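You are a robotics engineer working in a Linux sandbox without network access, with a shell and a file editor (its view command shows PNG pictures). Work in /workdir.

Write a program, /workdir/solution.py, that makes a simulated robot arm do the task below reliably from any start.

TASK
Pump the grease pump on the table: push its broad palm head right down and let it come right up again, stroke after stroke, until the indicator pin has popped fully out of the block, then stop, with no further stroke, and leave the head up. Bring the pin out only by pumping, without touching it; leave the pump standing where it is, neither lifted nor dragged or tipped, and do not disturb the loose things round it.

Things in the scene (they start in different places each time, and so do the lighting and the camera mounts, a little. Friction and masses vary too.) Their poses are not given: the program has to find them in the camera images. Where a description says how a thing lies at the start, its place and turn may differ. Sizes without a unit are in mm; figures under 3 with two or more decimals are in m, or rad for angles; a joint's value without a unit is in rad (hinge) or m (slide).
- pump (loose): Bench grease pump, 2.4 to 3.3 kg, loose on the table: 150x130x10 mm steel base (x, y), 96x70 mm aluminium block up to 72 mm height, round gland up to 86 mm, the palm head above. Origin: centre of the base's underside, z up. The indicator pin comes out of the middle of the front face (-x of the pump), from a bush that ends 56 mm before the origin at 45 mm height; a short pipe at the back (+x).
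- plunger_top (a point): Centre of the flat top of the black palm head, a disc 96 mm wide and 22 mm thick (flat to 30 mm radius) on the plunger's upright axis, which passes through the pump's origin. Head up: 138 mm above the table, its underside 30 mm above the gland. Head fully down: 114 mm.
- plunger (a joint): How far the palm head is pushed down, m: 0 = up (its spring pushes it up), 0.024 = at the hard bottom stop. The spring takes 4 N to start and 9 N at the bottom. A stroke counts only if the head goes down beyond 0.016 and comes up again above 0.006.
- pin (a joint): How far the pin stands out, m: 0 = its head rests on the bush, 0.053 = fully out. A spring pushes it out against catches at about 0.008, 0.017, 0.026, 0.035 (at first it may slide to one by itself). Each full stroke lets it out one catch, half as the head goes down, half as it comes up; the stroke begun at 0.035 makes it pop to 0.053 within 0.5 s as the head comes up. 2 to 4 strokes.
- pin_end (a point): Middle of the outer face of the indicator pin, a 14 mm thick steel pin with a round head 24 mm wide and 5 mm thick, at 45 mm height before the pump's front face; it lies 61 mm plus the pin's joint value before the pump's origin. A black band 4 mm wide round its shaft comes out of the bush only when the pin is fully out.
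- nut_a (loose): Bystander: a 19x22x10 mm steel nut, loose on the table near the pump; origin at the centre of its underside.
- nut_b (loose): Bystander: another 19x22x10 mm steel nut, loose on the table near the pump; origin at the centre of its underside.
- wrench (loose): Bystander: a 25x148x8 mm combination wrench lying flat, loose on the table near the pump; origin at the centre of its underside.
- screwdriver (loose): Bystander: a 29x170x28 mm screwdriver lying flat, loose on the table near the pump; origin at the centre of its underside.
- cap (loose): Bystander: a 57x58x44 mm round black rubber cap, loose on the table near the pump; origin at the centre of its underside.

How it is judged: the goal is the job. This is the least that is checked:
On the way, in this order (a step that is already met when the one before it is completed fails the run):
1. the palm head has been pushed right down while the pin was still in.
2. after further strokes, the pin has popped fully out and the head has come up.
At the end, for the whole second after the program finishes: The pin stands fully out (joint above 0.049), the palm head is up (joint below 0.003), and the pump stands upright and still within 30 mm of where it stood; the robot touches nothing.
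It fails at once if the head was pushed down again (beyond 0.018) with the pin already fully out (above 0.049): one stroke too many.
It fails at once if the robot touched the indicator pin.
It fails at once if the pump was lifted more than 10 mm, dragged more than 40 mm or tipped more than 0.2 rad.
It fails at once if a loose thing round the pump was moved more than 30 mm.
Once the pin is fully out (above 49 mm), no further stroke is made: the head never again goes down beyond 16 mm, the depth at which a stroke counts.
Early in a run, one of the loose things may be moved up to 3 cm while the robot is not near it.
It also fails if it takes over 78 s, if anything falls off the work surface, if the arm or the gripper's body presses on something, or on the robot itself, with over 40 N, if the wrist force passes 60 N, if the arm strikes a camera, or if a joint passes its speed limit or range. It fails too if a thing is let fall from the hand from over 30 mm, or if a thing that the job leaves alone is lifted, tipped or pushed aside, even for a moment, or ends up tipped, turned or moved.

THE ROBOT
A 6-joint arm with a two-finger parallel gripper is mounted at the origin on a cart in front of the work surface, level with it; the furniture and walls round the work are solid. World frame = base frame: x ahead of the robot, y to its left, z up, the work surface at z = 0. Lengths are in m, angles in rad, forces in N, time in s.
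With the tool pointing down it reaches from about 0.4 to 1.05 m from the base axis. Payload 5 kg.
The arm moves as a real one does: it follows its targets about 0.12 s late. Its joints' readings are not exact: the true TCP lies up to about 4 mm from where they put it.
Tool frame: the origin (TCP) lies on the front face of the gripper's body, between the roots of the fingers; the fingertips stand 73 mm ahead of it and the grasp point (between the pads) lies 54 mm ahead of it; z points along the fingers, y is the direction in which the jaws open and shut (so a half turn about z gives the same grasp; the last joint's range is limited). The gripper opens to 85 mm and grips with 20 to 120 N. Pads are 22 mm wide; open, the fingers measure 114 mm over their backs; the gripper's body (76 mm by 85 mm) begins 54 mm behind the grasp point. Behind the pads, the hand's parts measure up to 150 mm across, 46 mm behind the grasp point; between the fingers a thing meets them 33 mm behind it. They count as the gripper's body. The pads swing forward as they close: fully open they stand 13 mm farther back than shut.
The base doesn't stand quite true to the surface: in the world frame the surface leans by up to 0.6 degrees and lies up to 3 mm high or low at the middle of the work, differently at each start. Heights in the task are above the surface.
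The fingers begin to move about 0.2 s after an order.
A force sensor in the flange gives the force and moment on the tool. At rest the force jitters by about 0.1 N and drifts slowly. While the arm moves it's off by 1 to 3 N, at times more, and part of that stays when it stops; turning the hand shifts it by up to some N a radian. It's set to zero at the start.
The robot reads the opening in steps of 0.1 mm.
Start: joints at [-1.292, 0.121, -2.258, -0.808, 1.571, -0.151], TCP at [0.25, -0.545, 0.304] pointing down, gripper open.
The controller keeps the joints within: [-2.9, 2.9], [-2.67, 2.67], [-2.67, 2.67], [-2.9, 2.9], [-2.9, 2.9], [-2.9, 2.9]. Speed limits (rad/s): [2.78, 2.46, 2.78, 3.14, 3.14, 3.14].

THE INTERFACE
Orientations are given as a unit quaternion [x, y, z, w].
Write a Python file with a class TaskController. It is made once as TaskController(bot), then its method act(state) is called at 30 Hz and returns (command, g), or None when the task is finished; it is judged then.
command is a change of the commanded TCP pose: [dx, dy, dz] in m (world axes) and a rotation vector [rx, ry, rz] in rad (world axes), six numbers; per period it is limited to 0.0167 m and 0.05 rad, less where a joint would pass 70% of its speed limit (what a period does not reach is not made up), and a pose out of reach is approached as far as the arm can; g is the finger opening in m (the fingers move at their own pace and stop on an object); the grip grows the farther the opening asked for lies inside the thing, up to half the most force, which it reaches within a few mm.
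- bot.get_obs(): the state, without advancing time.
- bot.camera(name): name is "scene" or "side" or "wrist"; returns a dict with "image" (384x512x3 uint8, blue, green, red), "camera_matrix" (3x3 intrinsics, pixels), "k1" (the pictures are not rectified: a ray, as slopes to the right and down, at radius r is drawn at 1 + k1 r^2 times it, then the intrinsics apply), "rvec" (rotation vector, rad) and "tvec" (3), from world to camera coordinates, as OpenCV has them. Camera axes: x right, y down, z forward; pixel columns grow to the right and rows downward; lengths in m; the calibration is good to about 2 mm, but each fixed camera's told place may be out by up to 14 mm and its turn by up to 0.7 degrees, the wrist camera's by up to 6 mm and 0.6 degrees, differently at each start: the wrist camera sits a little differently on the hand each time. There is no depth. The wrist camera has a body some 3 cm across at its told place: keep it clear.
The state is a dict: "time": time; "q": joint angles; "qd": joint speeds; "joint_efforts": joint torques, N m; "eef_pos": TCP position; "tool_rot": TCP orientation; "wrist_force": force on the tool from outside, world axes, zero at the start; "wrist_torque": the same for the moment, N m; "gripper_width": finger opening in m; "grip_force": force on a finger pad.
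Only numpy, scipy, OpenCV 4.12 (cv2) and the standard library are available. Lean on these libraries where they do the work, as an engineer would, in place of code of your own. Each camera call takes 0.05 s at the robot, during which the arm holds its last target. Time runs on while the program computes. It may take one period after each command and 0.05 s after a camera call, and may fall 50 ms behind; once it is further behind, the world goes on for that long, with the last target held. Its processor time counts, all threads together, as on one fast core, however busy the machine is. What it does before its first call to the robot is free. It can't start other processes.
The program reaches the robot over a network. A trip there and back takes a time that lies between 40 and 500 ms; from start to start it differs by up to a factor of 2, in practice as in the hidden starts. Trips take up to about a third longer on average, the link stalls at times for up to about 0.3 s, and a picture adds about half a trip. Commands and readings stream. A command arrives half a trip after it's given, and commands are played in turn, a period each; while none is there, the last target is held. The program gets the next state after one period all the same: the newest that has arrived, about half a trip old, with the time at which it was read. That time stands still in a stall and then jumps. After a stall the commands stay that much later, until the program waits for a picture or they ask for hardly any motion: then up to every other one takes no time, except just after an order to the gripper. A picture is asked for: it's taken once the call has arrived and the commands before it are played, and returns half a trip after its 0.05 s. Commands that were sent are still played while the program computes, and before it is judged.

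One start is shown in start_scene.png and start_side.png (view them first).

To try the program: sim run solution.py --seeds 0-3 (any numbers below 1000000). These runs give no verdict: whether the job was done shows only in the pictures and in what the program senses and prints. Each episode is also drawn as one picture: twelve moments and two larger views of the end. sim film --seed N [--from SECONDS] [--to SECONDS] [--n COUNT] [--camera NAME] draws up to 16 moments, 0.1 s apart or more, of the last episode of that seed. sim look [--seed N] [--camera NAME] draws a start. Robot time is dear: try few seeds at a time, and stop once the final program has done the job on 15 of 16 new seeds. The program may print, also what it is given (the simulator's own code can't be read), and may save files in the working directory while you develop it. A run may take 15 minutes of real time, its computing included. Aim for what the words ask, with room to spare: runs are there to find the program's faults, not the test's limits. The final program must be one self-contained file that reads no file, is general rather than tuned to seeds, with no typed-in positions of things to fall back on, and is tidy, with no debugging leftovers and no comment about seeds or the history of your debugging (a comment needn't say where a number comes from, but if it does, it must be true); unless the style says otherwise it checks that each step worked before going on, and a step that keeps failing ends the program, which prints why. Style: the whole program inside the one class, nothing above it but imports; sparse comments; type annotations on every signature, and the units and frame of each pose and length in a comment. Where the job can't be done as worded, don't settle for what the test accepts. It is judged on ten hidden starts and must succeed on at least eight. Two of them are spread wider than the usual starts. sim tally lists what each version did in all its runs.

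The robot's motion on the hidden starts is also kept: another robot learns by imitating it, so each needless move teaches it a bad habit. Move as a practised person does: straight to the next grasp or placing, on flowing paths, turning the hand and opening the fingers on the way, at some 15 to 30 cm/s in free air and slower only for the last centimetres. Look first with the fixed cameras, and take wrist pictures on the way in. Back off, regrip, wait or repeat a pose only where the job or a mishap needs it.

View /workdir/start_scene.png

View /workdir/start_side.png

```bash
cd /workdir; ls -la; sim --help; sim run --help; sim look --help; sim film --help; python3 -V; nproc
```

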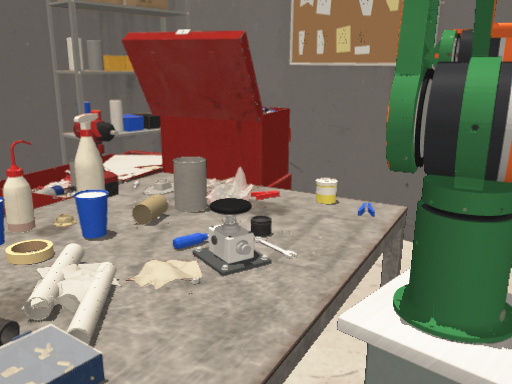

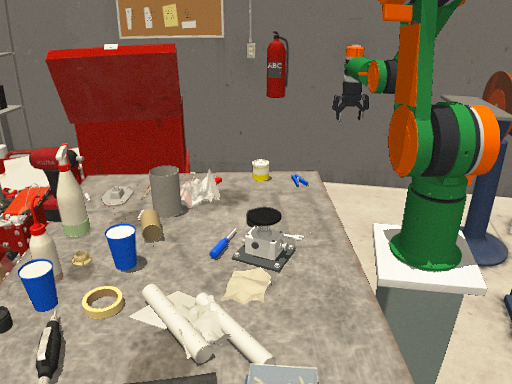

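```text
total 612
drwxr-xr-x  3 agent agent   4096 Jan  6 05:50 .
drwxr-xr-x 23 root  root    4096 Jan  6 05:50 ..
drwxr-xr-x  2 agent agent   4096 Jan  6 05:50 pics
-rw-r--r--  1 agent agent 267570 Jan  1  1970 start_scene.png
-rw-r--r--  1 agent agent 343885 Jan  1  1970 start_side.png
usage: sim [-h] {run,look,film,tally} ...

positional arguments:
  {run,look,film,tally}

options:
  -h, --help            show this help message and exit
usage: sim run [-h] [--seeds SEEDS] [--film] program

positional arguments:
  program

options:
  -h, --help     show this help message and exit
  --seeds SEEDS
  --film
usage: sim look [-h] [--seed SEED] [--camera CAMERA]

options:
  -h, --help       show this help message and exit
  --seed SEED
  --camera CAMERA
usage: sim film [-h] [--seed SEED] [--from START] [--to STOP] [--n N]
                [--camera CAMERA]

options:
  -h, --help       show this help message and exit
  --seed SEED
  --from START
  --to STOP
  --n N
  --camera CAMERA
Python 3.13.15
4
```

```bash
cd /workdir; for s in 1 2 3; do sim look --seed $s; done; sim look --seed 1 --camera wrist; ls -la pics; python3 -c "import cv2,scipy,numpy;print(cv2.__version__,scipy.__version__,numpy.__version__)"; pip list 2>/dev/null; sim tally
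```

```text
picture: /workdir/pics/look_1.png
picture: /workdir/pics/look_2.png
picture: /workdir/pics/look_3.png
picture: /workdir/pics/look_4.png
total 988
drwxr-xr-x 2 agent agent   4096 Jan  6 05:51 .
drwxr-xr-x 3 agent agent   4096 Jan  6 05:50 ..
-rw-r--r-- 1 agent agent 263317 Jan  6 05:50 look_1.png
-rw-r--r-- 1 agent agent 270126 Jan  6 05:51 look_2.png
-rw-r--r-- 1 agent agent 267224 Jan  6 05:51 look_3.png
-rw-r--r-- 1 agent agent 193949 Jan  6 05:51 look_4.png
4.12.0 1.16.1 2.3.5
no runs yet
```

View /workdir/pics/look_1.png

View /workdir/pics/look_2.png

View /workdir/pics/look_3.png

View /workdir/pics/look_4.png

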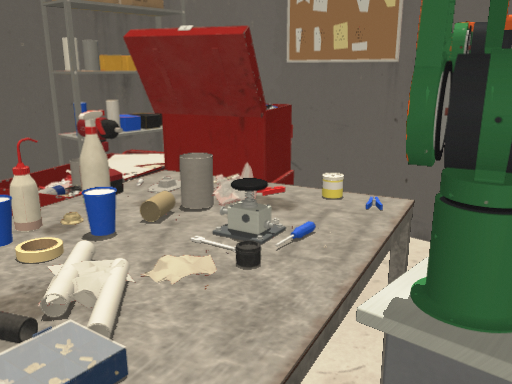

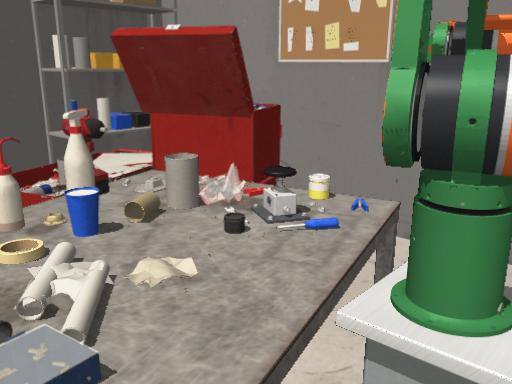

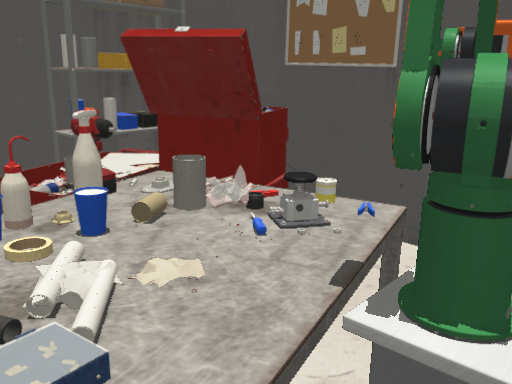

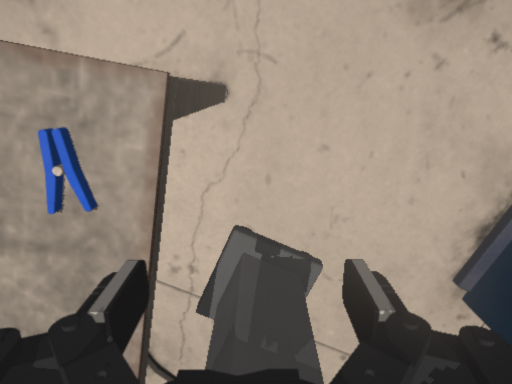

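```bash
cd /workdir; mkdir -p data; cat > probe.py <<'E'
import numpy as np, pickle, time, os, glob, cv2
class TaskController:
    def __init__(s, bot):
        s.bot=bot
    def act(s, st):
        d={'st':st}
        for n in ['scene','side','wrist']:
            d[n]=s.bot.camera(n)
            c=d[n]; R=cv2.Rodrigues(np.array(c['rvec']))[0]
            print(n, s.bot.get_obs()['time'], np.round(c['camera_matrix'],1).tolist(), c['k1'], -R.T@c['tvec'], np.round(R,3).tolist(), list(c))
        print(st)
        pickle.dump(d,open('/workdir/data/p_%d.pkl'%time.time_ns(),'wb'))
        return None
E
sim run probe.py --seeds 0-1; ls data pics
```

```bash
cd /workdir; for s in 4 5 6 7 8 9 10 11 12 13 14 15; do sim look --seed $s --camera side;sim look --seed $s --camera scene; done >/tmp/l.txt; python3 - <<'E'
import cv2,numpy as np
f=[l.split()[1] for l in open('/tmp/l.txt')]
for k,n in enumerate(['side','scene']):
    ims=[cv2.resize(cv2.imread(x)[140:320,150:390],None,fx=2,fy=2,interpolation=cv2.INTER_CUBIC) for x in f[k::2]]
    cv2.imwrite(f'/tmp/{n}.png',np.vstack([np.hstack(ims[i:i+4]) for i in (0,4,8)]))
E
```

```text
seed 0: ran (2.22 s)
  peaks (forces smoothed over 0.04 s; joint_speed as a share of its limit): {'wrist_N': 0.02, 'joint_speed': 0.0}
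  printed:
    scene 0.225 [[475.7, 0.0, 258.2], [0.0, 475.7, 195.3], [0.0, 0.0, 1.0]] 0.013156260201361758 [-0.24720748  0.8334845   0.43016602] [[-0.773, -0.634, -0.03], [-0.151, 0.229, -0.962], [0.616, -0.739, -0.272]] ['image', 'camera_matrix', 'k1', 'rvec', 'tvec']
    side 0.5167 [[411.1, 0.0, 253.6], [0.0, 411.1, 195.8], [0.0, 0.0, 1.0]] -0.13497438512865023 [0.29517924 1.12000255 0.68734325] [[-0.983, -0.185, -0.008], [-0.074, 0.436, -0.897], [0.169, -0.881, -0.442]] ['image', 'camera_matrix', 'k1', 'rvec', 'tvec']
    wrist 0.8333 [[334.8, 0.0, 256.4], [0.0, 334.8, 191.4], [0.0, 0.0, 1.0]] 0.008223632877431481 [ 0.2810585  -0.61672811  0.37193643] [[-0.909, -0.416, 0.001], [-0.396, 0.866, 0.306], [-0.128, 0.278, -0.952]] ['image', 'camera_matrix', 'k1', 'rvec', 'tvec']
    {'time': 0.0, 'q': array([-1.29210665,  0.12126834, -2.25865863, -0.80800133,  1.57079994,
           -0.15112151]), 'qd': array([ 4.17000485e-04, -2.95491713e-04, -9.11128568e-04, -3.47850431e-04,
           -7.34720716e-04, -4.65786459e-05]), 'joint_efforts': array([-1.40239087e-01, -4.03334669e+01,  3.18688863e+01, -8.36519176e+00,
           -1.50734769e-03,  4.11212941e-03]), 'eef_pos': array([ 0.24990688, -0.54513341,  0.30334855]), 'tool_rot': array([ 8.41634933e-01, -5.40046592e-01, -4.22717900e-04, -3.74365919e-04]), 'wrist_force': array([0., 0., 0.]), 'wrist_torque': array([-2.90738064e-05, -4.09077744e-04,  2.47455382e-04]), 'grip_force': 0.0, 'gripper_width': 0.085344}
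seed 1: ran (1.95 s)
  peaks (forces smoothed over 0.04 s; joint_speed as a share of its limit): {'wrist_N': 0.03, 'joint_speed': 0.0}
  printed:
    scene 0.1667 [[475.7, 0.0, 258.2], [0.0, 475.7, 195.3], [0.0, 0.0, 1.0]] 0.013156260201361758 [-0.22417139  0.85681605  0.42311303] [[-0.75, -0.661, -0.001], [-0.18, 0.206, -0.962], [0.637, -0.721, -0.273]] ['image', 'camera_matrix', 'k1', 'rvec', 'tvec']
    side 0.375 [[411.1, 0.0, 253.6], [0.0, 411.1, 195.8], [0.0, 0.0, 1.0]] -0.13497438512865023 [0.31868992 1.12835571 0.70330805] [[-0.986, -0.165, 0.004], [-0.078, 0.444, -0.893], [0.146, -0.881, -0.451]] ['image', 'camera_matrix', 'k1', 'rvec', 'tvec']
    wrist 0.6 [[334.8, 0.0, 256.4], [0.0, 334.8, 191.4], [0.0, 0.0, 1.0]] 0.008223632877431481 [ 0.28106102 -0.61671997  0.37215989] [[-0.909, -0.416, 0.001], [-0.396, 0.866, 0.306], [-0.128, 0.278, -0.952]] ['image', 'camera_matrix', 'k1', 'rvec', 'tvec']
    {'time': 0.0, 'q': array([-1.2921013 ,  0.12127726, -2.25867083, -0.80801139,  1.57080197,
           -0.15109513]), 'qd': array([-6.60723535e-05,  1.29913785e-04, -5.38768123e-04, -4.07793395e-04,
            7.14572793e-04,  5.19233425e-04]), 'joint_efforts': array([ 3.13669056e-01, -5.26616792e+01,  3.17808105e+01, -8.35995112e+00,
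            1.94253511e-02,  9.63864562e-03]), 'eef_pos': array([ 0.2499089 , -0.54512775,  0.30333923]), 'tool_rot': array([ 8.41629252e-01, -5.40055439e-01, -4.26200139e-04, -3.78774559e-04]), 'wrist_force': array([0., 0., 0.]), 'wrist_torque': array([0.00474144, 0.00316078, 0.00178663]), 'grip_force': 0.0, 'gripper_width': 0.085344}
2 run
data:
p_1799214684821715151.pkl
p_1799214685660458806.pkl

pics:
look_1.png
look_2.png
look_3.png
look_4.png
```

View /tmp/side.png

View /tmp/scene.png

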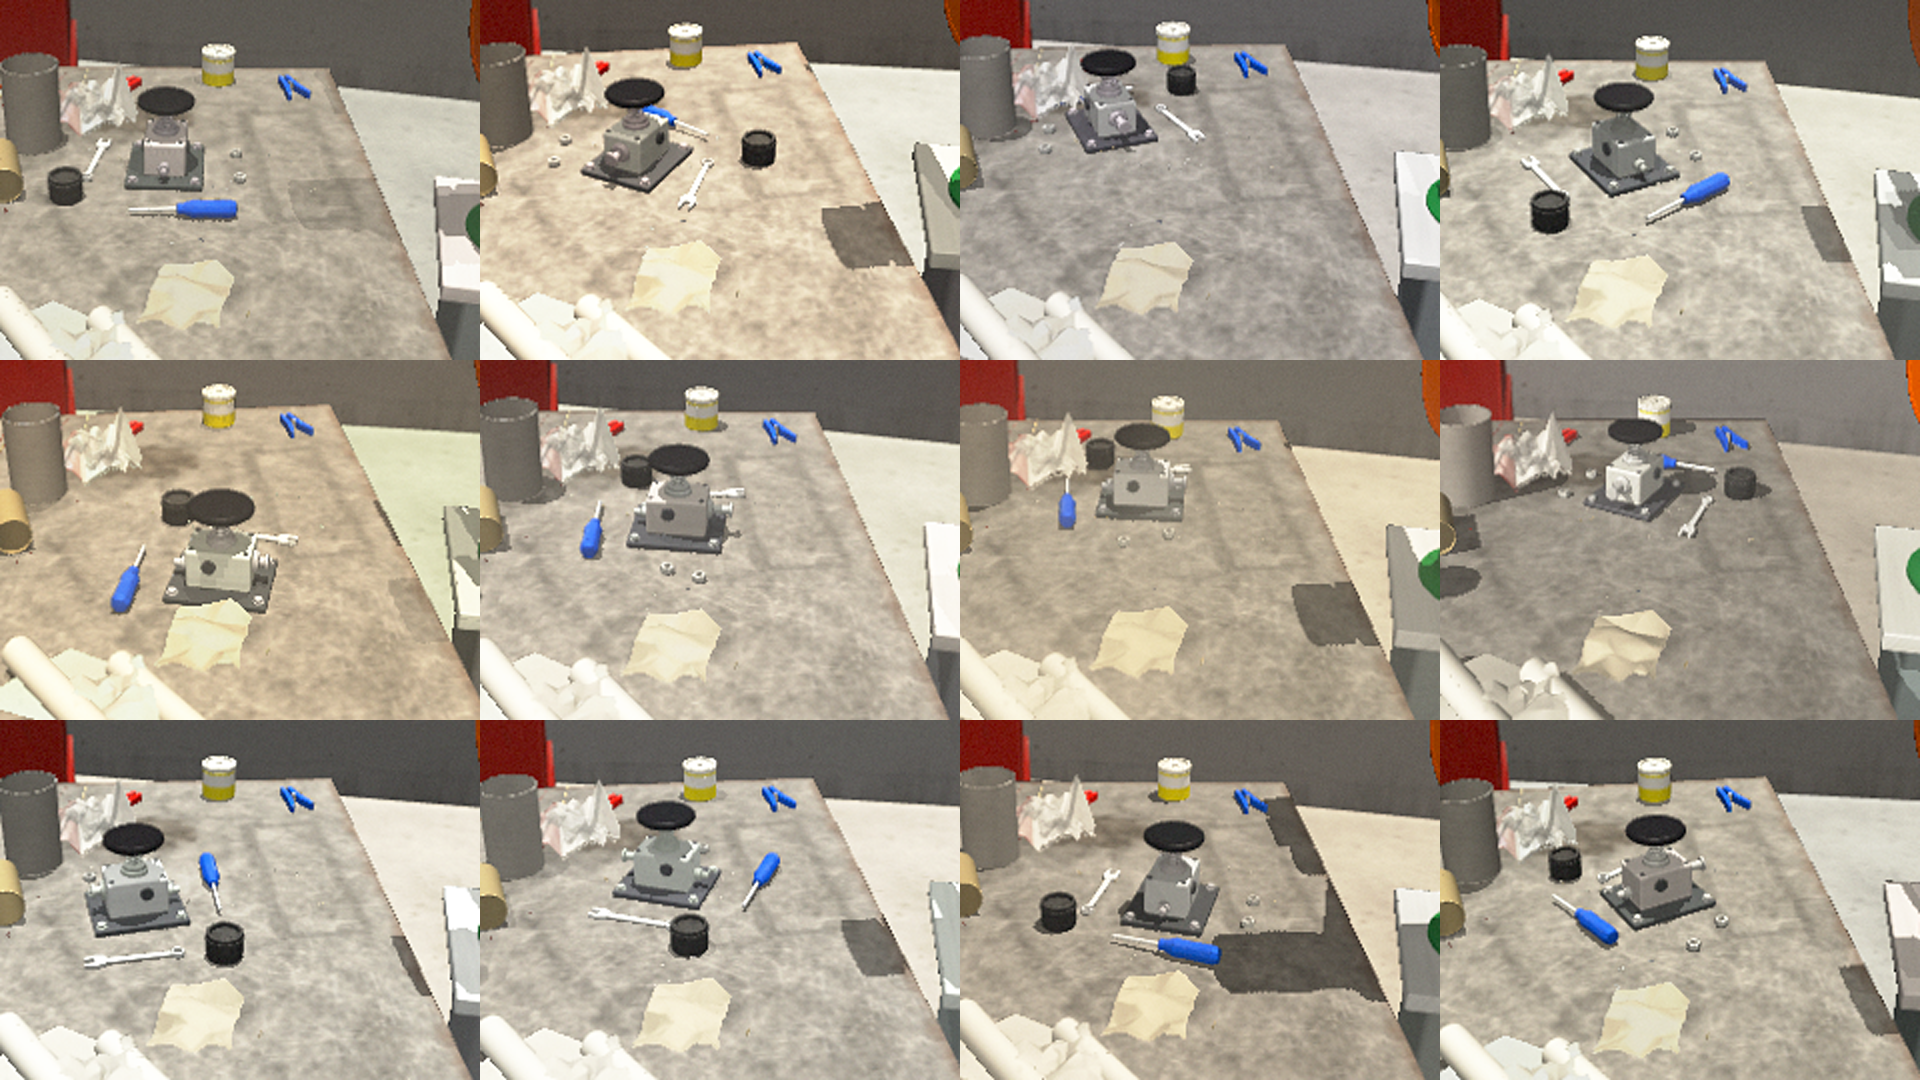

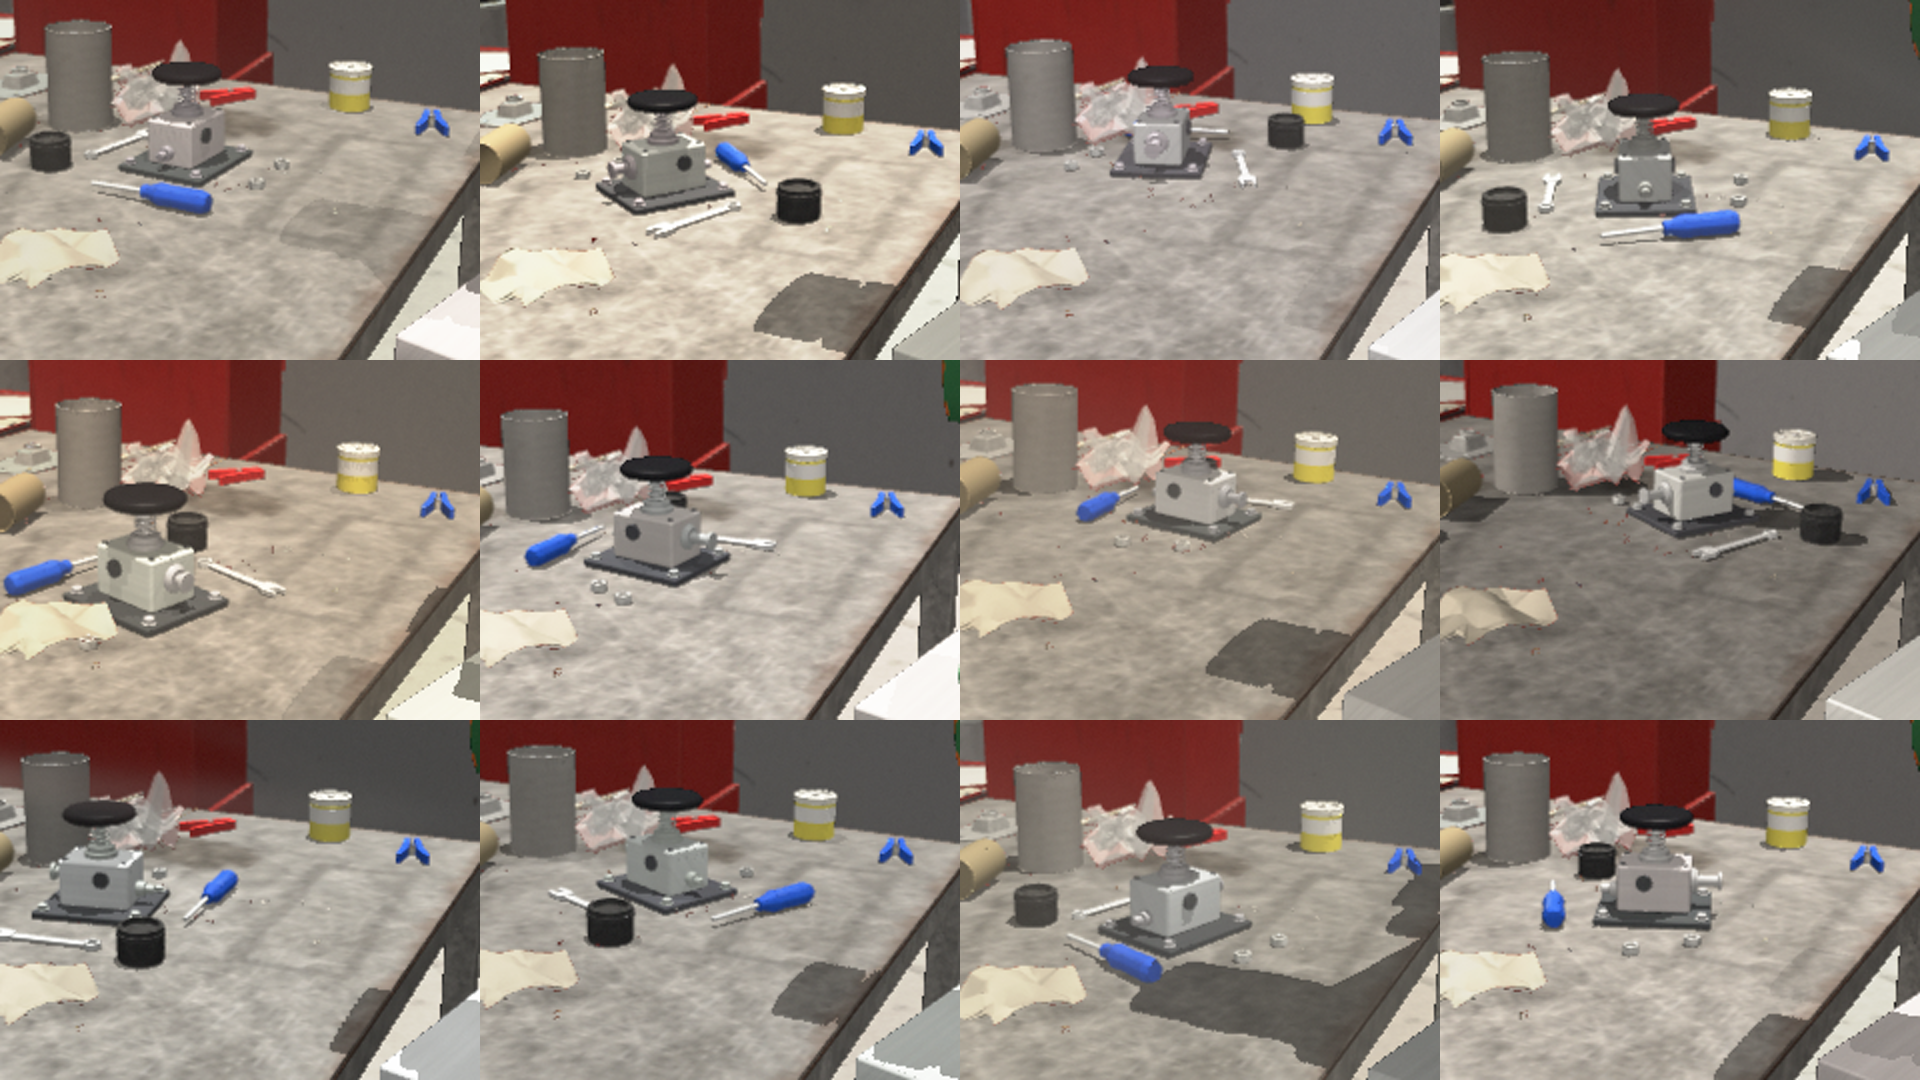

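```bash
cd /workdir; cat > explore.py <<'E'
import numpy as np, pickle, time, cv2
from scipy.spatial.transform import Rotation as Rot
def proj(c,P):
    R=cv2.Rodrigues(np.array(c['rvec']))[0]; X=P@R.T+np.ravel(c['tvec']); u=X[...,:2]/X[...,2:]
    u=u*(1+c['k1']*(u**2).sum(-1,keepdims=True)); K=np.array(c['camera_matrix'])
    return u*[K[0,0],K[1,1]]+K[:2,2]
def headmap(c):
    xs=np.arange(.35,.95,.006); ys=np.arange(-.45,.45,.006)
    G=np.stack(np.meshgrid(xs,ys,[.127],indexing='ij'),-1)[:,:,0]
    R=cv2.Rodrigues(np.array(c['rvec']))[0]; C=-R.T@np.ravel(c['tvec'])
    d=G-C; D=np.linalg.norm(d,axis=-1); s=-d[...,2]/D
    uv=proj(c,G); f=c['camera_matrix'][0][0]/(d@R[2])
    a=.048*f; b=(.043*s+.008)*f
    V=np.log(c['image'].max(2).astype(np.float32)+10)
    def samp(k,m):
        return np.array([cv2.remap(V,(uv[...,0]+(a*k+m)*np.cos(t)).astype('f4'),(uv[...,1]+(b*k+m)*np.sin(t)).astype('f4'),cv2.INTER_LINEAR,borderMode=cv2.BORDER_REPLICATE) for t in np.arange(16)*np.pi/8])
    i=np.concatenate([samp(.8,0),samp(.4,0)]); o=samp(1,2.5)
    S=np.minimum(o-i.mean(0),.7).mean(0)-2*i.std(0)
    return G,S
def find(cs):
    out=[]
    for c in cs:
        G,S=headmap(c); k=np.unravel_index(S.argmax(),S.shape); out.append((G[k],S[k]))
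    return out
class TaskController:
    def __init__(s, bot):
        s.bot=bot; s.g=0.085; s.gen=None; s.log=[]; s.pics=[]
    def act(s, st):
        s.st=st
        if s.gen is None: s.gen=s.run(); s.p=np.array(st['eef_pos']); s.R=Rot.from_quat(st['tool_rot'])
        s.log.append((st,s.p.copy()))
        c=next(s.gen,None)
        if c is None:
            pickle.dump((s.log,s.pics),open('/workdir/data/e_%d.pkl'%time.time_ns(),'wb')); return None
        return c,s.g
    def pic(s,n):
        c=s.bot.camera(n); s.pics.append((n,c,s.bot.get_obs())); return c
    def move(s,p,yaw,T):
        p0=s.p.copy(); x=s.R.apply([1,0,0]); y0=getattr(s,'yaw',np.arctan2(x[1],x[0])); n=int(T*30)
        for i in range(1,n+1):
            u=i/n; u=u*u*(3-2*u); q=p0+(p-p0)*u; s.yaw=y0+(yaw-y0)*u
            R=Rot.from_euler('xz',[np.pi,s.yaw]); c=np.r_[q-s.p,(R*s.R.inv()).as_rotvec()]; s.p=q; s.R=R
            yield c
    def wait(s,T):
        for i in range(int(T*30)): yield np.zeros(6)
    def run(s):
        r=find([s.pic('scene'),s.pic('side')]); print(r)
        h=(r[0][0]+2*r[1][0])/3; s.g=0
        yield from s.move(np.r_[h[:2],.29],-1.0,3); yield from s.wait(.3); s.pic('wrist')
        yield from s.move(np.r_[h[:2],.225],-1.0,.8); yield from s.wait(.3); s.pic('wrist')
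        yaws=[-1.0,0,1,0]
        for y in yaws:
            yield from s.move(np.r_[h[:2],.225],y,1.1); yield from s.wait(.2); s.pic('wrist')
            yield from s.move(np.r_[h[:2],.195],y,.7)
            for i in range(60):
                if s.st['wrist_force'][2]>16: break
                s.p=s.p+[0,0,-.0003]; yield np.array([0,0,-.0003,0,0,0])
            yield from s.wait(.3)
            yield from s.move(np.r_[h[:2],.225],y,.6); yield from s.wait(.1); s.pic('wrist');s.pic('wrist')
        s.pic('scene');s.pic('side')
E
python3 - <<'E'
import pickle,glob,time
from explore import *
for f in sorted(glob.glob('data/p_*')):
    d=pickle.load(open(f,'rb')); t=time.time(); print(find([d['scene'],d['side']]),time.time()-t)
E
```

```text
[(array([0.554, 0.012, 0.127]), np.float32(0.44990438)), (array([ 0.56 , -0.012,  0.127]), np.float32(0.42021027))] 0.045569658279418945
[(array([ 0.62 , -0.036,  0.127]), np.float32(0.5281271)), (array([6.20000000e-01, 3.88578059e-16, 1.27000000e-01]), np.float32(0.3642919))] 0.04559612274169922
```

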